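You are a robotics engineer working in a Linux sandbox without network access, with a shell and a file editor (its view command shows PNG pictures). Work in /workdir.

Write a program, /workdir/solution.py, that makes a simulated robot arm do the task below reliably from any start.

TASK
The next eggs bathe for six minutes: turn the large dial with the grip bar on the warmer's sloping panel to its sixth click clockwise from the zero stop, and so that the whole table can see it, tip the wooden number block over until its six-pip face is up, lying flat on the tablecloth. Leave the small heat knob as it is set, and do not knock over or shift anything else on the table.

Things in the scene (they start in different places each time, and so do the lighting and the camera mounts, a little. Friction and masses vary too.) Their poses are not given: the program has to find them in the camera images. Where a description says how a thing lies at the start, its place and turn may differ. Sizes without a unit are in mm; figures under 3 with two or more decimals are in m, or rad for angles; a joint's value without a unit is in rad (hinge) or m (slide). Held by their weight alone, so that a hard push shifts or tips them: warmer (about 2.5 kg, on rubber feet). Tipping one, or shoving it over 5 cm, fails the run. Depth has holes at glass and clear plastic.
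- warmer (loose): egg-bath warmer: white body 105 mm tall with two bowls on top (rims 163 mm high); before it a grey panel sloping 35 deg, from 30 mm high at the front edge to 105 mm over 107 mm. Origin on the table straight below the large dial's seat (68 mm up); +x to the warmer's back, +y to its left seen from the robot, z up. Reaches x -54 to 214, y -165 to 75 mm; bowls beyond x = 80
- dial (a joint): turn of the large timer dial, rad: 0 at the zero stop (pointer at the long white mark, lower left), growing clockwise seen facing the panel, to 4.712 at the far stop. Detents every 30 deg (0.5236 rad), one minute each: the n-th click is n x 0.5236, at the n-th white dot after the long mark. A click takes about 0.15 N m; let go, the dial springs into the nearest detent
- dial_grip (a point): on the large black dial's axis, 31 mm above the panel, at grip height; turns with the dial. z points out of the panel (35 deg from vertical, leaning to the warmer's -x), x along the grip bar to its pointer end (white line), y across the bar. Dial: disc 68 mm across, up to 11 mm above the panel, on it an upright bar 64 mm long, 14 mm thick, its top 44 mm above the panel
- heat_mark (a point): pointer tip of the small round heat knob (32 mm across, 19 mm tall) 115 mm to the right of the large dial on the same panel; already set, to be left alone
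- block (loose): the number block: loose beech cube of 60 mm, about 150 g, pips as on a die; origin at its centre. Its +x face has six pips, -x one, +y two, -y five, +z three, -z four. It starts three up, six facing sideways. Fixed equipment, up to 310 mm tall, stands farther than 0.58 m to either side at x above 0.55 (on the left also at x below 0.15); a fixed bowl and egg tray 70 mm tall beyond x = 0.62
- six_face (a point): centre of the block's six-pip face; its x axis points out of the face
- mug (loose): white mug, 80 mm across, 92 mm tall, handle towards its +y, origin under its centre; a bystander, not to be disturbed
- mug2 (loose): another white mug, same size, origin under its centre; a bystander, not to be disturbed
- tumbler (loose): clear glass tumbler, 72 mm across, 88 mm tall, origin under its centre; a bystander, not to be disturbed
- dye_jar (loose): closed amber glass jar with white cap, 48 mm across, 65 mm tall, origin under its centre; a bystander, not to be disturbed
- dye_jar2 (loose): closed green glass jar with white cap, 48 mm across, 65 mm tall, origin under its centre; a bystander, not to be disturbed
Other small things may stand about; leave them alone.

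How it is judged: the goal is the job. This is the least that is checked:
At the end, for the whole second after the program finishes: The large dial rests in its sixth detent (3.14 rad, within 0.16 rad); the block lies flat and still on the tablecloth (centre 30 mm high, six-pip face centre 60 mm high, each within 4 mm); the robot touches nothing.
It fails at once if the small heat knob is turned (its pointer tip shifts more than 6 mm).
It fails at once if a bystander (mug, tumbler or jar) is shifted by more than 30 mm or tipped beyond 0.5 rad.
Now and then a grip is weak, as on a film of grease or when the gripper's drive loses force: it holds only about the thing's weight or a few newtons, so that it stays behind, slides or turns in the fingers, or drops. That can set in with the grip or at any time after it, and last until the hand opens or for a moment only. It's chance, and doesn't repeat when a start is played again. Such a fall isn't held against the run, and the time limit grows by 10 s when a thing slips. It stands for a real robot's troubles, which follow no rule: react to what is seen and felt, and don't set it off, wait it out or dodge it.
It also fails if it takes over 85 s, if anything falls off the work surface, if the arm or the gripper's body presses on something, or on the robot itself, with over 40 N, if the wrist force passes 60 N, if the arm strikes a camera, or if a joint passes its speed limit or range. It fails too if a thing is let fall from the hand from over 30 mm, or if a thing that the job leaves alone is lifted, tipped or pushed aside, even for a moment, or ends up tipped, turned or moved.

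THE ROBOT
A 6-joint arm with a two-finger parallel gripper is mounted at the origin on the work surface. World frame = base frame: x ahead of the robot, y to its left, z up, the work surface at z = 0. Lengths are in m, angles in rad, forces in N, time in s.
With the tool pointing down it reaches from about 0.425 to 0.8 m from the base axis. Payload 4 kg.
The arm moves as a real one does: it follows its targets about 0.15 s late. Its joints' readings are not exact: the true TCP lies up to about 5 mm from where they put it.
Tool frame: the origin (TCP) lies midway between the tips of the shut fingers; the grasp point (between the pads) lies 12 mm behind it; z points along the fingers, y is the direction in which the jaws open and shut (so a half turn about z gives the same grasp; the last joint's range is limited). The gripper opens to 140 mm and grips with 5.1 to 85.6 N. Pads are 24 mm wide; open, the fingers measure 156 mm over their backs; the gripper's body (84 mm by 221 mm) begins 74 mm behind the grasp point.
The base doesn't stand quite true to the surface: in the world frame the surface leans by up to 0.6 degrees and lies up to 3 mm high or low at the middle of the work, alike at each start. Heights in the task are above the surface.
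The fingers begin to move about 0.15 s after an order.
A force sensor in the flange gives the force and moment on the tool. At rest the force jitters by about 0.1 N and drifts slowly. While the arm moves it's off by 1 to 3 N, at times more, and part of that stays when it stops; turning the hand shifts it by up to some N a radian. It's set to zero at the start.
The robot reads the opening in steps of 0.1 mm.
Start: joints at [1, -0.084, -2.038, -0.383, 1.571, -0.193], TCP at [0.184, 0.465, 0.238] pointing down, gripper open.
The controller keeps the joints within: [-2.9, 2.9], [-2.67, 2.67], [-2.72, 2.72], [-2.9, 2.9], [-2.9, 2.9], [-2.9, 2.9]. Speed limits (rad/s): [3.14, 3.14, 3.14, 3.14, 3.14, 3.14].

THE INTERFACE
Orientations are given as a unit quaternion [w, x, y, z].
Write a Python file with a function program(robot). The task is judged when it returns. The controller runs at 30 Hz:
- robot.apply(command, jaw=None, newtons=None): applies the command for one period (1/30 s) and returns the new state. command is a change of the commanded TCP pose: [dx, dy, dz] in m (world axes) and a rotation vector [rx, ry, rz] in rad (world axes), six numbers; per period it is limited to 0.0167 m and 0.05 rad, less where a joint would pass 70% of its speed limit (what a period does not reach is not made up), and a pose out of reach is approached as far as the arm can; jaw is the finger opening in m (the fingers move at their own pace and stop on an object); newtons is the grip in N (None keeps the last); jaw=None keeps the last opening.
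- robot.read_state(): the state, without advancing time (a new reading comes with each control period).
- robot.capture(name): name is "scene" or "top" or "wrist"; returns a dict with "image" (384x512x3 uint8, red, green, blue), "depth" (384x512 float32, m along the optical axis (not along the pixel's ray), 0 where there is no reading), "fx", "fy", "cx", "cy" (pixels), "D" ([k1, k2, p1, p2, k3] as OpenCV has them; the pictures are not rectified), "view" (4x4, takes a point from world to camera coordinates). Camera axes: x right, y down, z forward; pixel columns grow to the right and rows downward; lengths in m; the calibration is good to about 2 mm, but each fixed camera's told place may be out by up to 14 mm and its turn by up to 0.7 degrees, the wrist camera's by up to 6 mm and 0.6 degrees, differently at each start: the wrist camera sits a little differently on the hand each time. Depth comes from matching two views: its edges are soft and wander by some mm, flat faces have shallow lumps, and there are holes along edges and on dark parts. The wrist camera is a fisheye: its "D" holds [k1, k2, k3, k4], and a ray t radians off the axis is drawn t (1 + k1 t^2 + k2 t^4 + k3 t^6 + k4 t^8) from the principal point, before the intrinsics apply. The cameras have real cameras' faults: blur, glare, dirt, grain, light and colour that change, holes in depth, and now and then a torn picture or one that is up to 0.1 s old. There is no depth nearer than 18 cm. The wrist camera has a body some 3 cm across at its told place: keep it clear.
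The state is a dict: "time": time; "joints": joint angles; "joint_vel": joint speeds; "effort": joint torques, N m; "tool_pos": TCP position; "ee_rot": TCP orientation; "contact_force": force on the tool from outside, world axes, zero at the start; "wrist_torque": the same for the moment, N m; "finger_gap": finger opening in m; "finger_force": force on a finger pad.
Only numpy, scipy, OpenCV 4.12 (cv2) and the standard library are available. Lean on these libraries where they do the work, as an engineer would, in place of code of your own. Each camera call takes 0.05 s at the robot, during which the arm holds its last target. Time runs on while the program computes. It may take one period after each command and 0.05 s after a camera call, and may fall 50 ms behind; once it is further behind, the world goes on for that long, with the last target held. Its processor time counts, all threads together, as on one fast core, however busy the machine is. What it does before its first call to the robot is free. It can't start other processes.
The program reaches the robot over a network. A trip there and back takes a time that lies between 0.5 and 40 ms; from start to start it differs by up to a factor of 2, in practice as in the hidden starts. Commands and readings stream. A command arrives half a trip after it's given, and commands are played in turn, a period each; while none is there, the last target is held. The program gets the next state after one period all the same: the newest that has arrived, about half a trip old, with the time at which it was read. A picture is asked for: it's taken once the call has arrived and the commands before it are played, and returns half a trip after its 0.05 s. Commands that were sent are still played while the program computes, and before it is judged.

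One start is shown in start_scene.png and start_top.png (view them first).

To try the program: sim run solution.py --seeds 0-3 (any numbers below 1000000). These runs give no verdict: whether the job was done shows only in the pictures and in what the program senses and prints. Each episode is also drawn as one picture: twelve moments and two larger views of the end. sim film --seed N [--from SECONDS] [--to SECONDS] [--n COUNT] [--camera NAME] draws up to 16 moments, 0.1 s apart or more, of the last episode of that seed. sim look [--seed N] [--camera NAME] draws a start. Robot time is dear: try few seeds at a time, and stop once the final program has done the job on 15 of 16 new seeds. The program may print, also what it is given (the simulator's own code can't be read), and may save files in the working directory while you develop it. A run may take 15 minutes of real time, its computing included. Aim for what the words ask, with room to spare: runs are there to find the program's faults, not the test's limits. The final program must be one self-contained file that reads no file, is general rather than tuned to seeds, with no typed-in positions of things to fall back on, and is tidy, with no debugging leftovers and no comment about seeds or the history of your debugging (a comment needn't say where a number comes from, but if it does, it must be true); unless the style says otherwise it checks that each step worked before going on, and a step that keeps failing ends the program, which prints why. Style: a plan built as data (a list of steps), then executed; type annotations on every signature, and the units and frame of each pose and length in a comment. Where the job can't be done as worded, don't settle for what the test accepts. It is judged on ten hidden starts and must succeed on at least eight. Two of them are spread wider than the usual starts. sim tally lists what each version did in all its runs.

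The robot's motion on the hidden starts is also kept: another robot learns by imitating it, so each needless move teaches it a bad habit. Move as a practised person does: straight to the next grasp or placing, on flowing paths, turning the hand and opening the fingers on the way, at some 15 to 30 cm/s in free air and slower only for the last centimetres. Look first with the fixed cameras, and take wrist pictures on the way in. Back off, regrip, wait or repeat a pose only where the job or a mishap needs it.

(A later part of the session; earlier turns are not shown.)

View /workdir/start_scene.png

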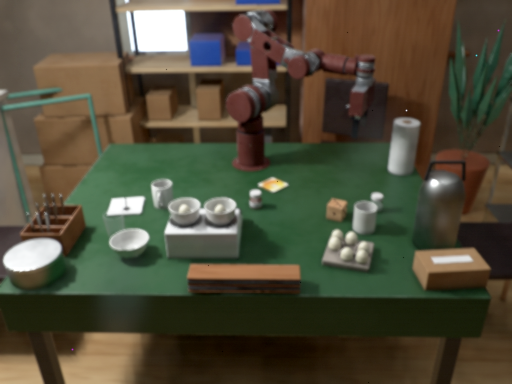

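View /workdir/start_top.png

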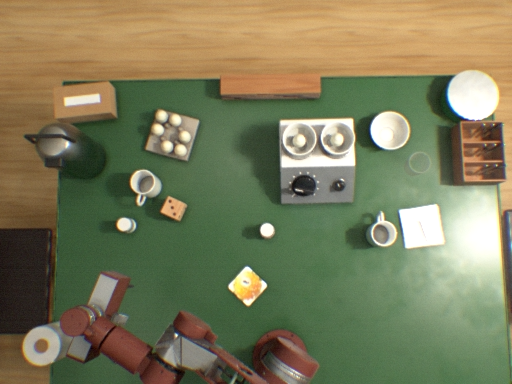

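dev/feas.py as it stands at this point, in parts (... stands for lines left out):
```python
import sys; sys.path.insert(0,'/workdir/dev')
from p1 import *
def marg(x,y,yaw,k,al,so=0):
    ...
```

```bash
cd /workdir; cat > solution.py <<'E'
"""Turn the egg warmer's timer dial to its sixth click and tip the number block six-up.

The top camera finds the warmer, the block and whatever stands in the way. The wrist camera
refines each target on the way in and checks the result on the way out. The job is the list PLAN
at the end of the file.

Lengths are in m, angles in rad, forces in N and times in s. A pose is a 4x4 matrix that takes
points from its own frame to the world (base) frame, unless a comment names another frame.
"""
from __future__ import annotations

from dataclasses import dataclass, field
from itertools import product
from typing import Any, Callable, Iterator

import cv2
import numpy as np
from numpy.lib.stride_tricks import sliding_window_view
from scipy import ndimage
from scipy.optimize import least_squares, minimize
from scipy.spatial.transform import Rotation

Array = np.ndarray
State = dict[str, Any]
X, Y, Z = np.eye(3)

# ------------------------------------------------------------------ the robot
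PERIOD = 1 / 30                                             # s
START_JOINTS = np.array([1, -0.084, -2.038, -0.383, 1.571, -0.193])    # rad, as commanded
JOINT_LOW = np.array([-2.8, -2.6, -2.69, -2.85, 0.3, -2.85])  # rad, short of limits and
JOINT_HIGH = np.array([2.8, 2.6, -0.2, 2.85, 2.8, 2.85])      # singular postures
SHOULDER_HEIGHT = 0.3016                    # m, joint 2 above the base
LINKS = np.array([0.3155, 0.3128, 0.227])   # m, upper arm, forearm and wrist link
WRIST_OFFSET = 0.0957                       # m, wrist centre to the left of the arm's plane
HAND_LENGTH = 0.2605                        # m, wrist centre to TCP
TOOL_AT_ZERO = np.array([[0., -1, 0], [0, 0, -1], [1, 0, 0]])   # tool axes, all joints at 0
PAD_DEPTH = 0.012                           # m, grasp point behind the TCP
WRIST_CAMERA = np.array([0.082, 0, -0.181])  # m, tool frame

TRAVEL_SPEED = 0.28     # m/s, TCP in free air
NEAR_SPEED = 0.10       # m/s, with the fingers around a thing
TOUCH_SPEED = 0.02      # m/s, while feeling for the table
TURN_RATE = 1.2         # rad/s, the hand
JOINT_RATE = 1.5        # rad/s, any joint
BLEND = np.hanning(13)[1:-1] / np.hanning(13).sum()     # rounds a path's corners, start and end
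BUMP_FORCE = 15.0       # N, ends any move
TOUCH_FORCE = 4.0       # N, the block is on the table
MIN_CLEARANCE = 0.012   # m, between the robot and what it must not touch
GOOD_CLEARANCE = 0.035  # m, more than this is not worth a detour

# ------------------------------------------------------------------ the things
WARMER_LOW = np.array([-0.054, -0.165])     # m, footprint corners in the warmer's frame
WARMER_HIGH = np.array([0.214, 0.075])
WARMER_TOP = 0.105                          # m above the table
BOWLS_MIDDLE = np.array([0.138, -0.045, 0])  # m, warmer's frame
SEAT_HEIGHT = 0.068                         # m, the dial's seat above the table
PANEL_SLOPE = np.radians(35)
# Panel frame: origin at the dial's seat, x up the slope, y to the left, z out of the panel.
ZERO_BEARING = np.radians(135)              # the zero mark's direction about the panel's z
CLICK = np.radians(30)
DIAL_GOAL = 6 * CLICK
DISC_RADIUS, DISC_HEIGHT = 0.034, 0.011     # m, panel frame
DOT_RADIUS = 0.0455                         # m, ring of white dots, panel frame
BAR_TOP, BAR_THICKNESS = 0.044, 0.014       # m, panel frame
BAR_GRIP_HEIGHT = 0.033                     # m, grasp point, panel frame
DIAL_LOOK_JAW, DIAL_JAW = 0.064, 0.038      # m, openings that show the dial and that pass the bar
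DIAL_GRIP = 25.0                            # N

CUBE = 0.060                                # m, the block's edge
PIP_RADIUS, PIP_PITCH = 0.005, 0.016        # m, on a face
FACE_NORMALS = np.array([-X, Y, Z, -Z, -Y, X])      # block's frame, faces with 1 to 6 pips
BLOCK_JAW = 0.095                           # m
BLOCK_GRIP = 20.0                           # N
GLASS_HEIGHT = 0.09                         # m, assumed where the depth has a large hole

# Survey frame: world x and y as the top camera has them, z above the table.
MAP_LOW = np.array([0.1, -0.75, 0.0])       # m, survey frame
MAP_SHAPE = (88, 150, 36)                   # cells
MAP_CELL = 0.01                             # m


class Mishap(Exception):
    """Something did not go as planned; the message says what."""


# ================================================================== geometry and kinematics
def turn(axis: Array, angle: Array | float) -> Array:
    """Rotation matrices about a unit axis, one for each angle."""
    vectors = np.asarray(angle)[..., None] * axis
    flat = Rotation.from_rotvec(vectors.reshape(-1, 3)).as_matrix()
    return flat.reshape(*vectors.shape, 3)


def make_pose(position: Array, axes: Array) -> Array:
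    """Poses from positions (m) and rotation matrices; the two are broadcast together."""
    pose = np.zeros((*np.broadcast_shapes(np.shape(position)[:-1], axes.shape[:-2]), 4, 4))
    pose[..., :3, :3], pose[..., :3, 3], pose[..., 3, 3] = axes, position, 1
    return pose


def moved(pose: Array, offset: Array) -> Array:
    """The pose shifted by an offset (m) in its own frame."""
    return pose @ make_pose(offset, np.eye(3))


def transform(pose: Array, points: Array) -> Array:
    """Points (m) of the pose's frame, in the pose's parent frame."""
    return points @ np.swapaxes(pose[..., :3, :3], -1, -2) + pose[..., None, :3, 3]


def difference(start: Array, end: Array) -> Array:
    """Shift (m) and rotation vector (rad) from pose to pose, world axes."""
    spin = Rotation.from_matrix(end[..., :3, :3] @ np.swapaxes(start[..., :3, :3], -1, -2))
    return np.concatenate([end[..., :3, 3] - start[..., :3, 3], spin.as_rotvec()], -1)


def arm_plane(joints: Array) -> Array:
    """Elbow, joint 4 and wrist centre as (reach, height) in the arm's plane, m: (N, 3, 2)."""
    pitch = np.cumsum(joints[:, 1:4] * [1, -1, 1], 1)
    links = np.stack([np.sin(pitch), np.cos(pitch)], -1) * LINKS[:, None]
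    return np.cumsum(links, 1) + [0, SHOULDER_HEIGHT]


def tool_poses(joints: Array) -> Array:
    """TCP poses for rows of joint angles."""
    base, pitch = turn(Z, joints[:, 0]), joints[:, 1:4] @ [1, -1, 1]
    axes = base @ turn(Y, pitch) @ turn(Z, joints[:, 4]) @ turn(-Y, joints[:, 5]) @ TOOL_AT_ZERO
    wrist = np.insert(arm_plane(joints)[:, 2], 1, WRIST_OFFSET, axis=1)
    return make_pose(np.einsum("nij,nj->ni", base, wrist) + HAND_LENGTH * axes[:, :, 2], axes)


def joint_angles(poses: Array) -> Array:
    """Elbow-up joint angles for TCP poses; out of reach, the elbow is straight (off limits)."""
    wrist = poses[:, :3, 3] - HAND_LENGTH * poses[:, :3, 2]
    reach = np.sqrt(np.maximum(wrist[:, 0] ** 2 + wrist[:, 1] ** 2 - WRIST_OFFSET ** 2, 0))
    q1 = np.arctan2(wrist[:, 1], wrist[:, 0]) - np.arctan2(WRIST_OFFSET, reach)
    axes = turn(Z, -q1) @ poses[:, :3, :3]
    q5 = np.arccos(np.clip(-axes[:, 1, 2], -1, 1))
    q6 = np.arctan2(-axes[:, 1, 0], -axes[:, 1, 1])
    pitch = np.arctan2(-axes[:, 2, 2], axes[:, 0, 2])
    upper, fore, last = LINKS
    out, up = reach - last * np.sin(pitch), wrist[:, 2] - SHOULDER_HEIGHT - last * np.cos(pitch)
    bend = np.arccos(np.clip((out**2 + up**2 - upper**2 - fore**2) / (2 * upper * fore), -1, 1))
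    q2 = np.arctan2(out, up) - np.arctan2(fore * np.sin(bend), upper + fore * np.cos(bend))
    return np.stack([q1, q2, -bend, pitch - q2 - bend, q5, q6], 1)


def timed_path(start: Array, legs: list[tuple[Array, float]]) -> Array:
    """Joint angles for each period of one smooth move along legs of (waypoints, TCP m/s)."""
    joints = np.vstack([start] + [waypoints for waypoints, _ in legs])
    speeds = np.concatenate([np.full(len(waypoints), speed) for waypoints, speed in legs])
    poses = tool_poses(joints)
    steps = difference(poses[:-1], poses[1:])
    durations = np.max([np.linalg.norm(steps[:, :3], axis=1) / speeds,
                        np.linalg.norm(steps[:, 3:], axis=1) / TURN_RATE,
                        np.abs(np.diff(joints, axis=0)).max(1) / JOINT_RATE], 0)
    times = np.r_[0, np.cumsum(durations + 1e-6)]
    run_up = len(BLEND) // 2 * PERIOD
    ticks = np.arange(-run_up + PERIOD, times[-1] + run_up + PERIOD, PERIOD)
    path = np.stack([np.interp(ticks, times, column) for column in joints.T], 1)
    return ndimage.convolve1d(path, BLEND, axis=0, mode="nearest")


# ================================================================== the arm
class Arm:
    """Plays paths, keeps track of the commanded pose and tells contact from sensor error."""

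    def __init__(self, robot: Any) -> None:
        self.robot = robot
        self.state: State = robot.read_state()
        self.target = tool_poses(START_JOINTS[None])[0]     # commanded TCP pose
        # The force sensor's error is fitted as a constant in tool axes plus one in world axes.
        self.gram, self.moment = 0.02 * np.eye(6), np.zeros(6)

    @property
    def joints(self) -> Array:
        """Commanded joint angles."""
        return joint_angles(self.target[None])[0]

    @property
    def pose(self) -> Array:
        """Measured TCP pose."""
        axes = Rotation.from_quat(self.state["ee_rot"], scalar_first=True).as_matrix()
        return make_pose(self.state["tool_pos"], axes)

    @property
    def force(self) -> Array:
        """Contact force on the tool, N, world axes."""
        error = self.error_basis() @ np.linalg.solve(self.gram, self.moment)
        return self.state["contact_force"] - error

    def error_basis(self) -> Array:
        """Takes the six fitted constants to the sensor's error in world axes."""
        return np.hstack([self.pose[:3, :3], np.eye(3)])

    def command(self, pose: Array, jaw: float | None = None, grip: float | None = None) -> None:
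        """Commands a TCP pose and a finger opening (m) for one period."""
        self.state = self.robot.apply(difference(self.target, pose), jaw=jaw, newtons=grip)
        self.target = pose

    def yield_to_contact(self) -> None:
        """Takes the target back to where the arm is, so that it stops pressing."""
        for joints in np.linspace(self.joints, self.state["joints"], 3)[1:]:
            self.command(tool_poses(joints[None])[0])

    def move(self, legs: list[tuple[Array, float]], jaw: float | None = None) -> None:
        """Moves the empty hand along legs of (joint waypoints, TCP m/s); stops on a bump."""
        for pose in tool_poses(timed_path(self.joints, legs)):
            self.command(pose, jaw)
            if np.linalg.norm(self.force) > BUMP_FORCE:
                self.yield_to_contact()
                raise Mishap("the hand bumped into something")
            basis = self.error_basis()
            self.gram += basis.T @ basis
            self.moment += basis.T @ self.state["contact_force"]

    def hold(self, until: Callable[[], bool], timeout: float, jaw: float | None = None,
             grip: float | None = None) -> bool:
        """Holds the pose until the condition is met; False if it is not within the timeout."""
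        for _ in range(round(timeout / PERIOD)):
            self.command(self.target, jaw, grip)
            if until():
                return True
        return False

    def settle(self) -> None:
        """Lets the arm catch up with its target."""
        self.hold(lambda: np.linalg.norm(self.pose[:3, 3] - self.target[:3, 3]) < 0.0015, 0.3)

    def holds(self, width: float) -> bool:
        """Whether the fingers stand at the given width (m)."""
        return abs(self.state["finger_gap"] - width) < 0.005

    def grasp(self, width: float, grip: float) -> None:
        """Shuts the fingers on a thing of the given width (m)."""
        self.hold(lambda: self.holds(width) and self.state["finger_force"] > 0.6 * grip,
                  1.0, 0.0, grip)
        if not self.holds(width):
            raise Mishap(f"the fingers shut to {self.state['finger_gap']:.3f} m, not {width} m")

    def release(self, width: float, jaw: float) -> None:
        """Opens towards jaw (m) and returns once the pads are off a thing of that width (m)."""
        self.hold(lambda: self.state["finger_gap"] > width + 0.006, 1.0, jaw)


# ================================================================== pictures
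class Camera:
    """One of the robot's cameras: its lens model and a correction of its told place."""

    def __init__(self, robot: Any, name: str) -> None:
        self.robot, self.name = robot, name
        self.lens = cv2.fisheye if name == "wrist" else cv2
        self.shift = np.zeros(3)                    # m, true minus told place, camera frame
        self.matrix = self.distortion = self.rays = None

    def look(self) -> View:
        """Takes a picture."""
        shot = self.robot.capture(self.name)
        if self.rays is None:
            self.matrix = np.array([[shot["fx"], 0, shot["cx"]], [0, shot["fy"], shot["cy"]],
                                    [0, 0, 1]])
            self.distortion = np.asarray(shot["D"], float)
            rows, columns = np.indices(shot["depth"].shape, np.float32)
            pixels = np.dstack([columns, rows]).reshape(-1, 1, 2)
            flat = self.lens.undistortPoints(pixels, self.matrix, self.distortion)
            self.rays = np.dstack([flat.reshape(*rows.shape, 2), np.ones_like(rows)])
        return View(self, shot["image"], shot["depth"], np.linalg.inv(shot["view"]))


class View:
    """A picture with its depth, placed in the world."""

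    def __init__(self, camera: Camera, image: Array, depth: Array, told_pose: Array) -> None:
        self.camera, self.image, self.depth = camera, image, depth
        self.pose = moved(told_pose, camera.shift)
        self.brightness = np.log(cv2.cvtColor(image, cv2.COLOR_RGB2GRAY).astype(np.float32) + 20)
        self.points = cv2.transform(camera.rays * depth[..., None], self.pose[:3])  # m, world
        self.valid = depth > 0

    def patch(self, layer: Array, frame: Array, half: int, step: float) -> Array:
        """A picture layer laid onto the frame's xy plane: columns along x, rows along y,
        step m apart, with the frame's origin at pixel (half, half)."""
        plane = (np.linalg.inv(self.pose) @ frame)[:3, [0, 1, 3]]
        to_camera = plane @ [[step, 0, -half * step], [0, step, -half * step], [0, 0, 1]]
        maps = self.camera.lens.initUndistortRectifyMap(
            self.camera.matrix, self.camera.distortion, np.eye(3), np.linalg.inv(to_camera),
            (2 * half + 1,) * 2, cv2.CV_32FC1)
        return cv2.remap(layer, *maps, cv2.INTER_LINEAR)


def fit_plane(points: Array) -> Array:
    """(a, b, c) of the plane z = a x + b y + c (m) on which most of the points lie."""
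    if len(points) < 100:
        raise Mishap("too little depth in the picture")
    basis = np.c_[points[:, :2], np.ones(len(points))]
    plane = np.array([0, 0, np.median(points[:, 2])])
    for tolerance in (0.02, 0.012, 0.008, 0.005, 0.004):    # m
        near = np.abs(basis @ plane - points[:, 2]) < tolerance
        plane = np.linalg.lstsq(basis[near], points[near, 2], rcond=None)[0]
    return plane


def height_above(plane: Array, points: Array) -> Array:
    """Height of points above a fitted plane, m."""
    return points[..., 2] - points[..., :2] @ plane[:2] - plane[2]


def find_table(view: View, around: Array, radius: float) -> Array:
    """The table's plane in the world frame, within radius (m) of a point (m, world)."""
    points = view.points[::3, ::3][view.valid[::3, ::3]]
    near = np.linalg.norm(points[:, :2] - around[:2], axis=1) < radius
    return fit_plane(points[near & (np.abs(points[:, 2]) < 0.035)])


def calibrate_wrist(view: View, tool: Array, gap: float) -> Array:
    """The wrist camera's true minus told place (m, camera frame), from the outline of the
    fingers, open by gap (m), against the cloth."""
    pad = gap / 2
    edges = [((0.012, pad + 0.007, -0.003), (0.012, pad + 0.009, -0.033), (0.7, 0.7, 0)),
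             ((0.011, pad, -0.003), (-0.011, pad, -0.003), (0, -1, 0)),
             ((-0.012, pad, -0.003), (-0.012, pad, -0.033), (-0.7, -0.7, 0))]
    # Each edge is (from, to, outward), m, tool frame; it is probed just outside and just inside.
    probes = np.array([(np.linspace(a, b, 10) + side * np.array(outward)) * [1, finger, 1]
                       for side in (0.001, -0.001) for finger in (1, -1)
                       for a, b, outward in edges]).reshape(-1, 3)
    probes = transform(np.linalg.inv(view.pose) @ tool, probes)
    red, green, _ = cv2.split(np.log(view.image.astype(np.float32) + 20))
    cloth = cv2.GaussianBlur(green - 0.4 * red, (0, 0), 0.7)

    def mismatch(shift_mm: Array) -> Array:
        points = probes - 0.001 * shift_mm[..., None, :]
        pixels = cv2.fisheye.projectPoints(points.reshape(-1, 1, 3), np.zeros(3), np.zeros(3),
                                           view.camera.matrix, view.camera.distortion)[0]
        values = ndimage.map_coordinates(cloth, pixels[:, 0, ::-1].T, order=1)
        outside, inside = np.split(values.reshape(points.shape[:-1]), 2, -1)
        return np.tanh((inside - outside) / 0.25).mean(-1)

    sideways = np.arange(-7.5, 8, 1.5)
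    grid = np.array(list(product(sideways, sideways, (-4, 0, 4))))
    simplex = grid[mismatch(grid).argmin()] + np.eye(4, 3)
    fit = minimize(mismatch, simplex[-1], method="Nelder-Mead",
                   options={"initial_simplex": simplex, "xatol": 0.1, "fatol": 0.01})
    if fit.fun > -0.3:
        raise Mishap("the wrist camera does not show the fingers clearly")
    return 0.001 * fit.x


# ================================================================== seeing the dial
@dataclass
class Dial:
    panel: Array    # pose of the panel frame
    angle: float    # rad, clockwise from the zero stop


def find_panel(view: View, table: Array) -> Array:
    """Pose of the panel frame, from the warmer's shape in the top camera's depth."""
    points = view.points[view.valid]
    points = points[(points[:, 0] > 0.3) & (np.abs(points[:, 1]) < 0.55)]
    heights = height_above(table, points)
    bowls = points[(heights > 0.125) & (heights < 0.18), :2]
    if len(bowls) < 200:
        raise Mishap("the warmer is not in sight")
    bowls = bowls[np.linalg.norm(bowls - np.median(bowls, 0), axis=1) < 0.15]
    across = np.linalg.eigh(np.cov(bowls.T))[1][:, 0]
    yaw = np.arctan(across[1] / across[0])
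    origin = bowls.mean(0) - (turn(Z, yaw) @ BOWLS_MIDDLE)[:2]
    near = np.flatnonzero(np.linalg.norm(points[:, :2] - bowls.mean(0), axis=1) < 0.25)[::3]

    def residuals(place: Array) -> Array:
        local = (points[near, :2] - place[:2]) @ turn(Z, place[2])[:2, :2]
        inset = np.minimum(local - WARMER_LOW, WARMER_HIGH - local).min(1)
        roof = np.clip(SEAT_HEIGHT + np.tan(PANEL_SLOPE) * local[:, 0], 0, WARMER_TOP)
        return np.minimum(heights[near], WARMER_TOP) - roof * np.clip(inset / 0.008 + 0.5, 0, 1)

    x, y, yaw = least_squares(residuals, [*origin, yaw], loss="soft_l1", f_scale=0.005,
                              max_nfev=15).x
    seat = np.array([x, y, table @ [x, y, 1] + SEAT_HEIGHT])
    return make_pose(seat, turn(Z, yaw) @ turn(Y, -PANEL_SLOPE))


def refine_panel(view: View, panel: Array) -> Array:
    """The panel frame laid onto the panel's face as a close view's depth has it."""
    points = view.points[::2, ::2][view.valid[::2, ::2]]
    points = points[np.linalg.norm(points - panel[:3, 3], axis=1) < 0.2]
    for _ in range(2):
        local = transform(np.linalg.inv(panel), points)
        on_face = np.all(np.abs(local - [0, -0.045, 0]) < [0.05, 0.11, 0.035], axis=1)
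        a, b, c = fit_plane(local[on_face])
        normal = panel[:3, :3] @ [-a, -b, 1] / np.linalg.norm([a, b, 1])
        left = np.cross(normal, Z) / np.linalg.norm(np.cross(normal, Z))
        panel = make_pose(panel[:3, 3] + c * panel[:3, 2],
                          np.c_[np.cross(left, normal), left, normal])
    return panel


def polar(radius: Array | float, bearing: Array | float) -> Array:
    """Points (m) in a plane."""
    return np.stack([radius * np.cos(bearing), radius * np.sin(bearing)], -1)


def contrast(view: View, frame: Array, light: Array, dark: Array, search: int) -> Array:
    """How much lighter (-1 to 1) the light points are than their dark partners (m, in the frame's
    xy plane), for each shift of up to search mm; the last two axes are the y and x shifts."""
    half = 55
    patch = view.patch(view.brightness, frame, half + search, 0.001)
    shifted = sliding_window_view(cv2.GaussianBlur(patch, (0, 0), 0.7), (2 * search + 1,) * 2)
    a, b = (np.round(points * 1000).astype(int) + half for points in (light, dark))
    step = shifted[a[..., 1], a[..., 0]] - shifted[b[..., 1], b[..., 0]]
    return np.tanh(step / 0.3).mean(-3)


def read_dial(view: View, panel: Array, search: int) -> Dial:
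    """Centres the panel frame on the dial, within search mm, and reads the white pointer."""
    rim = np.linspace(0, 2 * np.pi, 60, endpoint=False)
    dots = np.repeat(ZERO_BEARING - CLICK * np.arange(10), 2)
    score = contrast(view, moved(panel, Z * DISC_HEIGHT / 2), polar(DISC_RADIUS + 0.0025, rim),
                     polar(DISC_RADIUS - 0.002, rim), search)
    score += contrast(view, panel, polar(DOT_RADIUS, dots),
                      polar(DOT_RADIUS, dots + np.tile([0.13, -0.13], 10)), search)
    row, column = ndimage.center_of_mass(np.maximum(score - 0.85 * score.max(), 0))
    if not score.max() > 0.35:
        raise Mishap("the dial is not in sight")
    panel = moved(panel, 0.001 * np.array([column - search, row - search, 0]))

    angles = np.radians(np.arange(-10, 281, 2))
    bearings = (ZERO_BEARING - angles)[:, None]
    line = polar(np.repeat(np.linspace(0.009, 0.028, 8), 2), bearings)
    beside = line + polar(np.tile([0.0045, -0.0045], 8), bearings + np.pi / 2)
    match = contrast(view, moved(panel, Z * BAR_TOP), line, beside, 2).max((1, 2))
    if match.max() < 0.25:
        raise Mishap("the dial's pointer cannot be read")
    peak = (np.abs(angles - angles[match.argmax()]) < CLICK) * (match - 0.8 * match.max())
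    return Dial(panel, float(np.average(angles, weights=np.maximum(peak, 0))))


# ================================================================== seeing the block
FACE_STEP, FACE_HALF, FACE_SEARCH = 0.0015, 17, 4       # m a pixel, pixels, pixels


def pip_patterns() -> list[list[Array]]:
    """For one to six pips, how a face can look."""
    corners = [(-1, -1), (1, 1), (-1, 1), (1, -1)]
    layouts = [[(0, 0)], corners[:2], corners[:2] + [(0, 0)], corners, corners + [(0, 0)],
               corners + [(-1, 0), (1, 0)]]
    grid = FACE_STEP * (np.indices((2 * FACE_HALF + 1,) * 2).T - FACE_HALF)
    patterns = []
    for layout in layouts:
        distance = np.linalg.norm(grid[:, :, None] - PIP_PITCH * np.array(layout), axis=-1).min(-1)
        face = cv2.GaussianBlur((distance < PIP_RADIUS).astype(np.float32), (0, 0), 1.0)
        patterns.append([face, np.rot90(face).copy()])
    return patterns


PIP_PATTERNS = pip_patterns()
CUBE_TURNS = Rotation.create_group("O").as_matrix()


@dataclass
class Block:
    pose: Array                         # at its centre, z up, x and y out of two side faces
    faces: list[tuple[Array, Array]]    # outward normal (world) and match to 1 to 6 pips, as seen

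    def six_directions(self) -> list[Array]:
        """The directions (world) in which the six may face, the likeliest first."""
        axes = self.pose[:3, :3] @ CUBE_TURNS
        normals = axes @ FACE_NORMALS.T
        support = sum(match[(normal @ normals).argmax(1)] ** 2 for normal, match in self.faces)
        directions: list[Array] = []
        for index in np.argsort(-support):
            six = axes[index, :, 0]
            if support[index] > support.max() - 0.15 and all(six @ d < 0.5 for d in directions):
                directions.append(six)
        return directions


def match_face(view: View, face: Array) -> tuple[Array, Array]:
    """A face's match (0 to 1) to 1 to 6 pips, and the best one's centre (m, face's frame)."""
    patch = view.patch(view.brightness, face, FACE_HALF + FACE_SEARCH, FACE_STEP)
    spots = cv2.morphologyEx(cv2.GaussianBlur(patch, (0, 0), 0.8), cv2.MORPH_BLACKHAT,
                             np.ones((11, 11), np.uint8))
    maps = np.array([np.max([cv2.matchTemplate(spots, pattern, cv2.TM_CCOEFF_NORMED)
                             for pattern in patterns], 0) for patterns in PIP_PATTERNS])
    _, row, column = np.unravel_index(maps.argmax(), maps.shape)
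    centre = FACE_STEP * np.array([column - FACE_SEARCH, row - FACE_SEARCH, 0])
    return np.maximum(maps.max((1, 2)), 0), centre


def square_tops(view: View, table: Array, around: Array, radius: float) -> Iterator[Array]:
    """Poses of the flat tops of the block's height and size within radius (m) of a point."""
    level = np.abs(height_above(table, view.points) - CUBE + 0.002) < 0.012
    near = cv2.magnitude(*cv2.split(view.points[..., :2] - around[:2])) < radius + CUBE
    mask = cv2.medianBlur((level & near & view.valid).astype(np.uint8), 5)
    count, labels, stats, _ = cv2.connectedComponentsWithStats(mask, connectivity=4)
    for label in np.flatnonzero(stats[:count, cv2.CC_STAT_AREA] > 80)[1:]:
        points = view.points[(labels == label) & level & view.valid]
        (x, y), sides, degrees = cv2.minAreaRect(points[:, :2].copy())
        if np.abs(np.subtract(sides, CUBE)).max() < 0.018:
            yield make_pose(np.array([x, y, table @ [x, y, 1] + CUBE]),
                            turn(Z, np.radians(degrees)))


def find_block(view: View, around: Array, radius: float) -> Block:
    """The block within radius (m) of a point (m, world), with the faces that this view shows."""
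    table = find_table(view, around, radius + 0.2)
    best, top, top_match = 0.6, None, None
    for outline in square_tops(view, table, around, radius):
        for yaw in np.radians(np.arange(-15, 16, 3)):
            face = outline @ make_pose(np.zeros(3), turn(Z, yaw))
            match, centre = match_face(view, face)
            if match.max() - 0.1 * abs(yaw) > best:
                best, top, top_match = match.max() - 0.1 * abs(yaw), moved(face, centre), match
    if top is None:
        raise Mishap("the block is not in sight")
    block = Block(moved(top, -Z * CUBE / 2), [(Z, top_match)])
    for side in turn(Z, np.arange(4) * np.pi / 2) @ turn(Y, np.pi / 2):
        face = moved(block.pose @ make_pose(np.zeros(3), side), Z * CUBE / 2)
        sight = view.pose[:3, 3] - face[:3, 3]
        if sight @ face[:3, 2] > 0.28 * np.linalg.norm(sight):
            match, _ = match_face(view, face)
            if match.max() > 0.6:
                block.faces.append((face[:3, 2], match))
    return block


# ================================================================== what stands in the way
def hand_spheres() -> Array:
    """The gripper's body, the wrist camera and the wrist as (x, y, z, radius), m, tool frame."""
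    body = [(x, y, z, 0.0) for x in (-0.042, 0, 0.042) for y in np.linspace(-0.11, 0.11, 9)
            for z in (-0.086, -0.125, -0.17) if x or abs(y) > 0.1 or z > -0.1]
    return np.array(body + [(*WRIST_CAMERA, 0.025), (0, 0, -0.21, 0.045), (0, 0, -0.27, 0.045)])


HAND_SPHERES = hand_spheres()


class Surroundings:
    """Distances to everything on the table but the block, and where the cloth is bare."""

    def __init__(self, view: View, table: Array, block: Array) -> None:
        self.offset = np.zeros(3)       # m, world minus survey frame
        eye, rays = view.pose[:3, 3], view.camera.rays @ view.pose[:3, :3].T

        def at_height(mask: Array, height: float) -> Array:
            """Where the masked pixels' rays are that high (m), survey frame."""
            along = (table @ [*block[:2, 3], 1] + height - eye[2]) / rays[mask][:, 2:]
            return (eye + along * rays[mask]) * [1, 1, 0] + height * Z

        points = np.dstack([view.points[..., :2], height_above(table, view.points)])
        in_block = np.abs(transform(np.linalg.inv(block), view.points)[..., :2]).max(-1) < 0.04
        robot = (points[..., 2] > 0.2) & (np.abs(points[..., 1]) < 0.58)
        robot = ndimage.binary_dilation(robot & view.valid, iterations=4)
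        solid = view.valid & ~robot & ~in_block & (points[..., 2] > 0.02)
        glass = ndimage.binary_opening(~view.valid, iterations=2) & ~robot & ~in_block
        tops = np.vstack([points[solid], at_height(glass, GLASS_HEIGHT)])
        self.distance = MAP_CELL * ndimage.distance_transform_edt(
            np.arange(MAP_SHAPE[2]) * MAP_CELL > self.height_map(tops)[..., None] + 0.005)

        red = cv2.GaussianBlur(view.image[..., 0], (0, 0), 1.0)
        pale = cv2.subtract(red, cv2.medianBlur(red, 101)) > 25
        off_table = view.valid & (points[..., 2] < -0.03)
        covered = at_height((pale | solid | glass | off_table) & ~in_block, 0.0)
        self.cloth = MAP_CELL * ndimage.distance_transform_edt(self.height_map(covered) < 0)

    @staticmethod
    def height_map(points: Array) -> Array:
        """The highest of the points (m, survey frame) in each cell, or -1 if there is none."""
        cells = np.round((points - MAP_LOW)[:, :2] / MAP_CELL).astype(int)
        inside = np.all((cells >= 0) & (cells < MAP_SHAPE[:2]), axis=1)
        heights = np.full(MAP_SHAPE[:2], -1.0)
        np.maximum.at(heights, tuple(cells[inside].T), points[inside, 2])
        return heights

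    def look_up(self, grid: Array, points: Array) -> Array:
        """One of the maps' values (m) at points (m, world)."""
        cells = np.moveaxis((points - self.offset - MAP_LOW) / MAP_CELL, -1, 0)
        return ndimage.map_coordinates(grid, cells[:grid.ndim], order=1, mode="nearest")

    def cloth_margin(self, blocks: Array) -> Array:
        """Bare cloth around the block in each of these poses, m; about 0 if it is on a thing."""
        outline = CUBE / 2 * np.array(list(product((-1, 0, 1), (-1, 0, 1), (0,))))
        return self.look_up(self.cloth, transform(blocks, outline)).min(-1)

    def clearance(self, joints: Array, jaw: float | None, block: Array | None = None) -> Array:
        """For rows of joint angles, the least gap (m) to things, the table and the robot itself;
        negative off the joints' range. The fingers count if their opening (m) is given, and the
        block if its pose is."""
        fingers = [] if jaw is None else [(0, side * jaw / 2, z, 0.014) for side in (1, -1)
                                          for z in (-0.008, -0.03, -0.055)]
        spheres = np.vstack([HAND_SPHERES, *fingers])
        elbow, fourth, wrist = np.moveaxis(arm_plane(joints), 1, 0)
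        arm = np.stack([np.insert(point, 1, left, axis=1) for point, left in
                        ((fourth, 0), (fourth, WRIST_OFFSET), ((fourth + wrist) / 2, WRIST_OFFSET))],
                       1) @ turn(Z, -joints[:, 0])
        centres = np.hstack([arm, transform(tool_poses(joints), spheres[:, :3])])
        radii = np.r_[0.055, 0.055, 0.045, spheres[:, 3]]
        gaps = self.look_up(self.distance, centres)
        above_table = slice(len(radii) - len(fingers))
        gaps[:, above_table] = np.minimum(gaps, centres[..., 2])[:, above_table]
        if block is not None:
            outside = np.abs(transform(np.linalg.inv(block), centres)) - CUBE / 2
            gaps = np.minimum(gaps, np.linalg.norm(np.maximum(outside, 0), axis=-1))
        to_column = np.hypot(fourth[:, 0], np.maximum(fourth[:, 1] - SHOULDER_HEIGHT, 0)) - 0.11
        to_elbow = np.linalg.norm(wrist - elbow, axis=1) - 0.115
        in_range = np.all((joints > JOINT_LOW) & (joints < JOINT_HIGH), axis=1)
        return np.where(in_range, np.min([(gaps - radii).min(1), to_column, to_elbow], 0), -1.0)


# ================================================================== planning
@dataclass
class Job:
    """The robot and all that is known of the table."""
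    arm: Arm
    top: Camera
    wrist: Camera
    around: Surroundings = field(init=False)
    dial: Dial = field(init=False)
    block: Block = field(init=False)
    block_lost: bool = False


@dataclass
class Grasp:
    """One grasp as joint waypoints: from the viewpoint in, the work while holding, and out."""
    way_in: Array
    work: Array
    way_out: Array
    sweep: float = 0.0      # rad, how far the work turns the dial


def crowding(clearance: Array | float) -> Array:
    """The cost of a clearance (m), on a par with radians of needless turning."""
    return np.where(clearance < MIN_CLEARANCE, np.inf,
                    40 * np.maximum(GOOD_CLEARANCE - clearance, 0))


def backing_out(pose: Array, distance: float, upright: Array = np.zeros(3)) -> Array:
    """Joint waypoints from a TCP pose back along the fingers by distance (m), while the hand
    swings about the grasp point by the rotation vector upright (rad, world axes)."""
    share = np.linspace(0, 1, 8)
    grasp_point = moved(pose, -Z * PAD_DEPTH)[:3, 3]
    swung = make_pose(grasp_point, turn(upright, share) @ pose[:3, :3])
    return joint_angles(moved(swung, (PAD_DEPTH - distance * share)[:, None] * Z))


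def dial_way_out(job: Job, pose: Array) -> Array | None:
    """The straightest clear way from a grip on the bar to a viewpoint, as joint waypoints."""
    for swing in np.radians([0, 10, 20, 30, 40]):
        way = backing_out(pose, 0.07, swing * job.dial.panel[:3, 1])
        if job.around.clearance(way, None, job.block.pose).min() >= MIN_CLEARANCE:
            return way
    return None


def plan_dial(job: Job) -> Grasp:
    """The grasp that takes the dial furthest to its goal. Close to the base the arm has no room
    to point straight down the dial's axis, so the hand may lean along the bar."""
    dial, options = job.dial, []
    goal_click = round(DIAL_GOAL / CLICK)
    way = 1 if dial.angle < DIAL_GOAL else -1
    first_click = round(dial.angle / CLICK)
    angles = np.r_[dial.angle, CLICK * np.arange(4 * first_click + way, 4 * goal_click, way) / 4,
                   DIAL_GOAL]
    stops = np.flatnonzero(np.abs(np.sin(np.pi * angles[1:] / CLICK)) < 1e-6) + 1
    for lean, flip in product(np.radians([0, 10, -10, 20, -20, 30, -30, 38, 45]), (0, np.pi)):
        axes = turn(Z, ZERO_BEARING - angles) @ turn(Y, lean) @ turn(Z, flip) @ turn(X, np.pi)
        poses = moved(dial.panel @ make_pose(Z * BAR_GRIP_HEIGHT, axes), Z * PAD_DEPTH)
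        joints = joint_angles(poses)
        room = np.minimum.accumulate(job.around.clearance(joints, None, job.block.pose))
        for stop in stops[room[stops] >= MIN_CLEARANCE]:
            cost = (10 * abs(DIAL_GOAL - angles[stop]) + 2 * abs(lean) + crowding(room[stop]) / 2
                    + 0.6 * np.abs(joints[0] - job.arm.joints).max())
            options.append((cost, poses[[0, stop]], joints[:stop + 1], angles[stop]))
    for _, ends, joints, angle in sorted(options, key=lambda option: option[0]):
        way_in, way_out = (dial_way_out(job, pose) for pose in ends)
        if way_in is not None and way_out is not None:
            return Grasp(way_in[::-1], joints, way_out, angle - dial.angle)
    raise Mishap("the arm has no clear grasp on the dial")


def block_grips(centre: Array, side: Array, leans: Array) -> Array:
    """TCP poses on the block's centre (m, world), leaning (rad) towards a side (world direction)
    with the jaws across it; both ways round for each lean."""
    across = np.cross(Z, side)
    upright = np.array([np.c_[side, -across, -Z], np.c_[-side, across, -Z]])
    axes = (turn(across, leans)[:, None] @ upright).reshape(-1, 3, 3)
    return moved(make_pose(centre, axes), Z * PAD_DEPTH)


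def carrying(grip: Array, roll: Array, yaw: Array, shift: Array, share: Array) -> Array:
    """TCP poses a share (0 to 1) of the way through a carry, low over the table, that rolls the
    block (rotation vector), then yaws it (rad) and shifts it (m), all in world axes."""
    lift = 0.012 + 0.02 * np.sin(np.pi * share)     # m
    centre = moved(grip, -Z * PAD_DEPTH)[:3, 3] + share[..., None] * shift + lift[..., None] * Z
    axes = turn(Z, share * yaw) @ turn(roll, share) @ grip[:3, :3]
    return moved(make_pose(centre, axes), Z * PAD_DEPTH)


def block_carries(job: Job, block: Array, side: Array, tip: bool,
                  far: float) -> Iterator[tuple[Grasp, Array]]:
    """Clear ways to lift the block at this pose and set it on bare cloth up to far (m) away, the
    cheapest first, each with the block's motion (world frame). With tip, side comes up."""
    centre, around = block[:3, 3], job.around
    roll = np.cross(side, Z) * np.pi / 2 * tip
    leans = np.radians([45, 35, 55, 25, 65] if tip else [0, 20, -20])
    steps = np.linspace(-far, far, 7) if far else [0.0]
    places = np.array(list(product(steps, steps, [0], np.radians(np.arange(-120, 121, 20)))))
    shifts, yaws = places[:, :3], places[:, 3]
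    landings = make_pose(centre + shifts, turn(Z, yaws) @ block[:3, :3])
    margins = around.cloth_margin(landings)
    usable = margins > 0.006
    shifts, yaws, landings, margins = (a[usable] for a in (shifts, yaws, landings, margins))
    place_costs = (8 * np.linalg.norm(shifts, axis=1) + 0.6 * np.abs(yaws)
                   + 40 * np.maximum(0.018 - margins, 0))

    options, best = [], np.inf
    for lean, grip in zip(np.repeat(leans, 2), block_grips(centre, side, leans)):
        way_in = backing_out(grip, 0.08)[::-1]
        cost = (crowding(around.clearance(way_in, BLOCK_JAW).min()) + 1.5 * abs(lean - leans[0])
                + 0.5 * np.abs(way_in[0] - job.arm.joints).max())
        worthwhile = np.flatnonzero(cost + place_costs < best + 0.5 * tip + 9 * (not tip))
        if len(worthwhile):
            ends = carrying(grip, roll, yaws[worthwhile], shifts[worthwhile], np.array(1.0))
            ends[:, 2, 3] -= 0.012
            costs = cost + place_costs[worthwhile] + crowding(
                around.clearance(joint_angles(ends), BLOCK_JAW))
            best = min(best, costs.min())
            options += [(c, grip, way_in, end, i) for c, end, i in zip(costs, ends, worthwhile)
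                        if np.isfinite(c)]
    for _, grip, way_in, end, i in sorted(options, key=lambda option: option[0]):
        poses = carrying(grip, roll, yaws[i], shifts[i], np.linspace(0, 1, 19))
        work, way_out = joint_angles(np.vstack([poses, end[None]])), backing_out(end, 0.085)
        held = around.look_up(around.distance, moved(poses, -Z * PAD_DEPTH)[:, :3, 3])
        if (held.min() > 0.05 and np.abs(np.diff(work, axis=0)).max() < 0.5
                and around.clearance(np.vstack([work, way_out]), BLOCK_JAW).min() >= MIN_CLEARANCE):
            yield Grasp(way_in, work, way_out), landings[i] @ np.linalg.inv(block)


def plan_block(job: Job) -> Grasp:
    """The grasp that tips the six up, or else one that prepares for that."""
    block, six = job.block.pose, job.block.six_directions()[0]
    sides = [sign * block[:3, axis] for axis in (0, 1) for sign in (1, -1)]
    if six[2] < 0.5:
        for side in sides if six[2] < -0.5 else [six]:
            for grasp, _ in block_carries(job, block, side, True, 0.12):
                return grasp
    for side in sides[::2]:
        for grasp, motion in block_carries(job, block, side, False, 0.15):
            if abs(six[2]) > 0.5 or any(
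                    block_carries(job, motion @ block, motion[:3, :3] @ six, True, 0.0)):
                return grasp
    raise Mishap("the arm has no clear grasp on the block")


def plan_travel(job: Job, goal: Array, jaw: float) -> Array:
    """Joint waypoints to the goal joints, arching over whatever is in the way."""
    start, share = job.arm.joints, np.linspace(0, 1, 30)
    direct = start + share[:, None] * (goal - start)
    options = []
    for arch, sharpness in product((0, 0.04, 0.08, 0.13, 0.2), (1, 0.5)):     # m
        poses = tool_poses(direct)
        poses[:, 2, 3] += arch * np.abs(np.sin(np.pi * share)) ** sharpness
        for outward in (0, 0.5):
            poses[:, :2, 3] *= 1 + outward * arch * np.sin(np.pi * share)[:, None] / 0.5
            way = joint_angles(poses)
            room = job.around.clearance(way, jaw, job.block.pose)
            wanted = np.minimum(GOOD_CLEARANCE, np.minimum(room[0] + share * 0.2,
                                                           room[-1] + (1 - share) * 0.2))
            shortfall = (wanted - room).max()
            if shortfall < 0.005:
                return way[1:]
            options.append((shortfall, room.min() - min(room[0], room[-1], MIN_CLEARANCE), way))
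    _, spare, way = min(options, key=lambda option: option[0])
    if spare < -0.003:
        raise Mishap("the arm has no clear path")
    return way[1:]


# ================================================================== looking and approaching
def glance_at_block(job: Job, view: View) -> None:
    """Notes the block's faces if this wrist picture happens to show them."""
    try:
        job.block.faces += find_block(view, job.block.pose[:3, 3], 0.05).faces
    except Mishap:
        pass


def look_twice(job: Job, read: Callable[[View], Any]) -> Any:
    """Reads a wrist picture, and a second one if the first is spoilt."""
    job.arm.settle()
    try:
        return read(job.wrist.look())
    except Mishap:
        return read(job.wrist.look())


def look_at_dial(job: Job) -> None:
    """Measures the dial from close by, and ties the survey to it."""
    if len(job.block.six_directions()) > 1:
        job.arm.settle()
        glance_at_block(job, job.wrist.look())
    before = job.dial.panel
    job.dial = look_twice(job, lambda view: read_dial(view, refine_panel(view, before), 35))
    correction = (job.dial.panel - before)[:3, 3] * [1, 1, 0]
    job.around.offset += correction
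    job.block.pose[:3, 3] += correction


def look_at_block(job: Job) -> None:
    """Measures the block, untouched since it was last seen, from close by."""
    before = job.block
    job.block_lost = True
    job.block = look_twice(job, lambda view: find_block(view, before.pose[:3, 3], 0.05))
    job.block.faces += before.faces
    job.block_lost = False


def search_for_block(job: Job) -> None:
    """Finds the block anew: from the wrist if it is near the hand, else from the top camera."""
    job.block_lost = True
    try:
        job.block = look_twice(job, lambda view: find_block(view, job.arm.target[:3, 3], 0.25))
    except Mishap:
        job.arm.move([(plan_travel(job, START_JOINTS, BLOCK_JAW), TRAVEL_SPEED)], BLOCK_JAW)
        job.block = find_block(job.top.look(), np.array([0.5, 0, 0]), 0.7)
        job.block.pose[:3, 3] = job.block.pose[:3, 3] * [1, 1, 0] + job.around.offset + Z * CUBE / 2
    job.block_lost = False


def approach(job: Job, plan: Callable[[Job], Grasp], look: Callable[[Job], None],
             jaws: tuple[float, float]) -> Grasp:
    """Travels to a grasp's viewpoint, corrects the grasp by what is seen there and goes in.
    The jaws are the openings (m) for looking and for going in."""
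    arm, grasp = job.arm, plan(job)
    for _ in range(3):
        arm.move([(plan_travel(job, grasp.way_in[0], jaws[0]), TRAVEL_SPEED)], jaws[0])
        look(job)
        grasp = plan(job)
        error = difference(arm.target, tool_poses(grasp.way_in)[0])
        if np.linalg.norm(error[:3]) < 0.06 and np.linalg.norm(error[3:]) < 0.5:
            lead_in = np.linspace(arm.joints, grasp.way_in[3], 5)[1:]
            arm.move([(lead_in, TRAVEL_SPEED / 2), (grasp.way_in[4:], NEAR_SPEED)], jaws[1])
            return grasp
    raise Mishap("no viewpoint leads on to a grasp")


def withdraw(arm: Arm, way_out: Array, width: float, jaw: float) -> None:
    """Lets go of a thing of the given width (m), opening to jaw (m), and backs out."""
    arm.release(width, jaw)
    offset = np.linspace(arm.joints - way_out[0], 0, len(way_out))
    arm.move([((way_out + offset)[1:], 0.7 * TRAVEL_SPEED)], jaw)


# ================================================================== the steps
def survey(job: Job) -> None:
    """Finds everything from the start pose."""
    hand = job.wrist.look()
    job.wrist.shift += calibrate_wrist(hand, job.arm.pose, job.arm.state["finger_gap"])
    first, second = job.top.look(), job.top.look()
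    depth = np.where(first.valid & second.valid, (first.depth + second.depth) / 2,
                     np.maximum(first.depth, second.depth))
    view = View(job.top, cv2.addWeighted(first.image, 0.5, second.image, 0.5, 0), depth, first.pose)
    middle = np.array([0.5, 0, 0])      # m, world, of the work area
    table = find_table(view, middle, 0.6)
    job.dial = read_dial(view, find_panel(view, table), 12)
    job.block = find_block(view, middle, 0.7)
    job.around = Surroundings(view, table, job.block.pose)
    job.dial.panel[2, 3], job.block.pose[2, 3] = SEAT_HEIGHT, CUBE / 2
    glance_at_block(job, job.wrist.look())


def turn_bar(job: Job, grasp: Grasp) -> None:
    """Turns the held bar, giving way to side forces so as to find the dial's true axis."""
    arm, give = job.arm, np.zeros(3)    # m, world axes
    path = tool_poses(timed_path(arm.joints, [(grasp.work[1:], NEAR_SPEED)]))
    for pose in [*path, *[path[-1]] * 3]:
        sideways = arm.force @ pose[:3, 1]
        give += pose[:3, 1] * 0.002 * PERIOD * (sideways - np.clip(sideways, -1.5, 1.5))
        arm.command(make_pose(pose[:3, 3] + give, pose[:3, :3]))
        if np.linalg.norm(arm.force) > 2 * BUMP_FORCE:
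            arm.yield_to_contact()
            raise Mishap("the dial binds")


def set_dial(job: Job) -> None:
    """Grips the bar, turns it towards the sixth click and reads the dial again."""
    grasp = approach(job, plan_dial, look_at_dial, (DIAL_LOOK_JAW, DIAL_JAW))
    job.arm.grasp(BAR_THICKNESS, DIAL_GRIP)
    turn_bar(job, grasp)
    withdraw(job.arm, grasp.way_out, BAR_THICKNESS, DIAL_LOOK_JAW)
    look_at_dial(job)


def carry_block(arm: Arm, grasp: Grasp) -> None:
    """Carries the held block and lowers it until the table bears it."""
    landing = tool_poses(grasp.work[-1:])[0]
    last = joint_angles(make_pose(landing[:3, 3] + np.outer([0.004, -0.005], Z), landing[:3, :3]))
    legs = [(grasp.work[:1], NEAR_SPEED), (grasp.work[1:-1], 0.7 * TRAVEL_SPEED),
            (last[:1], NEAR_SPEED / 2), (last[1:], TOUCH_SPEED)]
    for pose in tool_poses(timed_path(arm.joints, legs)):
        arm.command(pose)
        lowering = np.abs(difference(pose, landing)[3:]).max() < 0.1 and pose[2, 3] < landing[2, 3] + 0.01
        if arm.state["finger_gap"] < CUBE - 0.01:
            raise Mishap("the block slipped out of the fingers")
        if lowering and arm.force[2] > TOUCH_FORCE:
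            arm.yield_to_contact()
            return
        if np.linalg.norm(arm.force) > BUMP_FORCE:
            arm.yield_to_contact()
            raise Mishap("the block met something on the way")


def tip_block(job: Job) -> None:
    """Grips the block, rolls it a quarter turn, sets it down and looks how it lies."""
    if not job.block_lost:
        grasp = approach(job, plan_block, look_at_block, (BLOCK_JAW, BLOCK_JAW))
        job.block_lost = True
        job.arm.grasp(CUBE, BLOCK_GRIP)
        carry_block(job.arm, grasp)
        withdraw(job.arm, grasp.way_out, CUBE, BLOCK_JAW)
    search_for_block(job)


def survey_fault(job: Job) -> str | None:
    """What is wrong with the survey, if anything."""
    return None if np.linalg.norm(job.wrist.shift) < 0.015 else "the wrist camera is askew"


def dial_fault(job: Job) -> str | None:
    """What is wrong with the dial, if anything."""
    if abs(job.dial.angle - DIAL_GOAL) > 0.3 * CLICK:
        return f"the dial stands at click {job.dial.angle / CLICK:.1f}"
    return None


def block_fault(job: Job) -> str | None:
    """What is wrong with the block, if anything."""
    if job.block.six_directions()[0][2] < 0.5:
        return "the six is not up"
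    if job.around.cloth_margin(job.block.pose) < 0.002:
        return "the block is not on bare cloth"
    return None


@dataclass(frozen=True)
class Step:
    name: str
    action: Callable[[Job], None]
    fault: Callable[[Job], str | None]      # the check after the action
    tries: int


PLAN = [
    Step("survey the table", survey, survey_fault, 3),
    Step("set the dial to six minutes", set_dial, dial_fault, 4),
    Step("tip the block six-up", tip_block, block_fault, 6),
]


def run_step(job: Job, step: Step) -> bool:
    """Tries a step until its check passes; prints what went wrong each time it does not."""
    for attempt in range(1, step.tries + 1):
        try:
            step.action(job)
            fault = step.fault(job)
        except Mishap as mishap:
            fault = str(mishap)
        if fault is None:
            print(f"{job.arm.state['time']:.1f} s, {step.name}: done")
            return True
        print(f"{job.arm.state['time']:.1f} s, {step.name}, try {attempt}: {fault}")
    return False


def program(robot: Any) -> None:
    """Executes the plan."""
    job = Job(Arm(robot), Camera(robot, "top"), Camera(robot, "wrist"))
    for step in PLAN:
        if not run_step(job, step):
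            print(f"Stopped: could not {step.name}.")
            return
E
cat > dev/off.py <<'E'
import sys,time; sys.path[:0]=['/workdir/dev','/workdir']
from u import *
import solution as S
np.set_printoptions(precision=3,suppress=True,linewidth=170)
class Fake:
    def __init__(s,d): s.d=d; s.n={}
    def read_state(s): return s.d['state']
    def capture(s,n): i=s.n.get(n,0); s.n[n]=i+1; return s.d[n][i%len(s.d[n])]
def mkjob(d):
    r=Fake(d); job=S.Job(S.Arm(r),S.Camera(r,'top'),S.Camera(r,'wrist')); S.survey(job); return job
if __name__=='__main__':
  q=np.random.uniform(-1,1,(5,6))*.5+S.START_JOINTS; print(abs(S.joint_angles(S.tool_poses(q))-q).max())
  ims=[]
  for s in range(16):
    t=time.process_time()
    try: job=mkjob(load(s))
    except S.Mishap as e: print(s,e); continue
    print(s,round(time.process_time()-t,2),job.dial.panel[:2,3],round(job.dial.angle/S.CLICK,2),job.block.pose[:2,3],[(m.argmax()+1,round(float(m.max()),2)) for n,m in job.block.faces],len(job.block.six_directions()),job.block.six_directions()[0],job.around.cloth_margin(job.block.pose))
    h=(job.around.distance==0).sum(2)*.01-.01
    ims.append(cv2.resize(np.where(((job.around.cloth==0)&(h<0))[...,None],255,hm(h,h>=0))[::-1,::-1].astype(np.uint8),None,fx=3,fy=3,interpolation=0))
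  ims+=[ims[0]*0]*16
  cv2.imwrite('dev/a.png',np.vstack([np.hstack(ims[i*4:i*4+4]) for i in range(4)]))
E
python3 dev/off.py
```

View /workdir/dev/a.png

```text
8.881784197001252e-16
0 0.19 [ 0.491 -0.022] 0.99 [ 0.497 -0.408] [(np.int64(3), 0.96)] 4 [0.972 0.234 0.   ] 0.012903807943761727
1 0.16 [0.574 0.099] 3.05 [ 0.436 -0.265] [(np.int64(3), 0.97)] 4 [0.234 0.972 0.   ] 0.01141303500490568
2 0.15 [0.591 0.073] 1.94 [ 0.449 -0.328] [(np.int64(3), 0.96)] 4 [0.41  0.912 0.   ] 0.007840242580274753
3 0.15 [0.498 0.078] 1.98 [ 0.41 -0.45] [(np.int64(3), 0.95)] 4 [0.527 0.85  0.   ] 0.012583095669934234
4 0.15 [0.546 0.021] 2.04 [ 0.382 -0.266] [(np.int64(3), 0.97)] 4 [0.765 0.644 0.   ] 0.009038897532787664
5 0.18 [0.596 0.004] 2.53 [0.482 0.299] [(np.int64(3), 0.95), (np.int64(3), 0.98), (np.int64(2), 0.93)] 1 [0.567 0.823 0.   ] 0.011905354434565578
6 0.23 [0.522 0.102] 2.96 [0.41  0.211] [(np.int64(3), 0.96)] 4 [0.327 0.945 0.   ] 0.0019448576351398068
7 0.15 [ 0.533 -0.01 ] 2.91 [ 0.448 -0.441] [(np.int64(3), 0.96)] 4 [0.937 0.349 0.   ] 0.010704861979189875
8 0.19 [0.611 0.026] 2.0 [0.413 0.317] [(np.int64(3), 0.94), (np.int64(3), 0.98), (np.int64(6), 0.91), (np.int64(2), 0.94)] 1 [0.174 0.985 0.   ] 0.009144686114878982
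9 0.19 [ 0.529 -0.072] 1.95 [0.501 0.293] [(np.int64(3), 0.97), (np.int64(3), 0.98), (np.int64(6), 0.95)] 1 [-0.671  0.741  0.   ] 0.009578037437042298
10 0.18 [0.557 0.002] 1.98 [ 0.3   -0.362] [(np.int64(3), 0.96)] 4 [0.832 0.555 0.   ] 0.011833495241729688
11 0.19 [ 0.421 -0.082] 1.02 [0.479 0.346] [(np.int64(3), 0.95), (np.int64(3), 0.97), (np.int64(2), 0.96)] 1 [0.62  0.785 0.   ] 0.009466822832106283
12 0.15 [0.45  0.185] 0.91 [ 0.522 -0.349] [(np.int64(3), 0.96)] 4 [0.746 0.666 0.   ] 0.008029048245675848
13 0.19 [ 0.609 -0.013] 0.96 [ 0.409 -0.347] [(np.int64(3), 0.96)] 4 [0.819 0.574 0.   ] 0.008639092630854543
14 0.19 [ 0.502 -0.002] 0.93 [0.522 0.428] [(np.int64(3), 0.96), (np.int64(3), 0.97), (np.int64(6), 0.89), (np.int64(2), 0.94)] 1 [-0.334  0.942  0.   ] 0.010161695714097125
15 0.19 [0.539 0.135] 0.99 [0.418 0.279] [(np.int64(3), 0.97), (np.int64(3), 0.97), (np.int64(6), 0.92), (np.int64(2), 0.94)] 1 [0.057 0.998 0.   ] 0.009799032566201264
```

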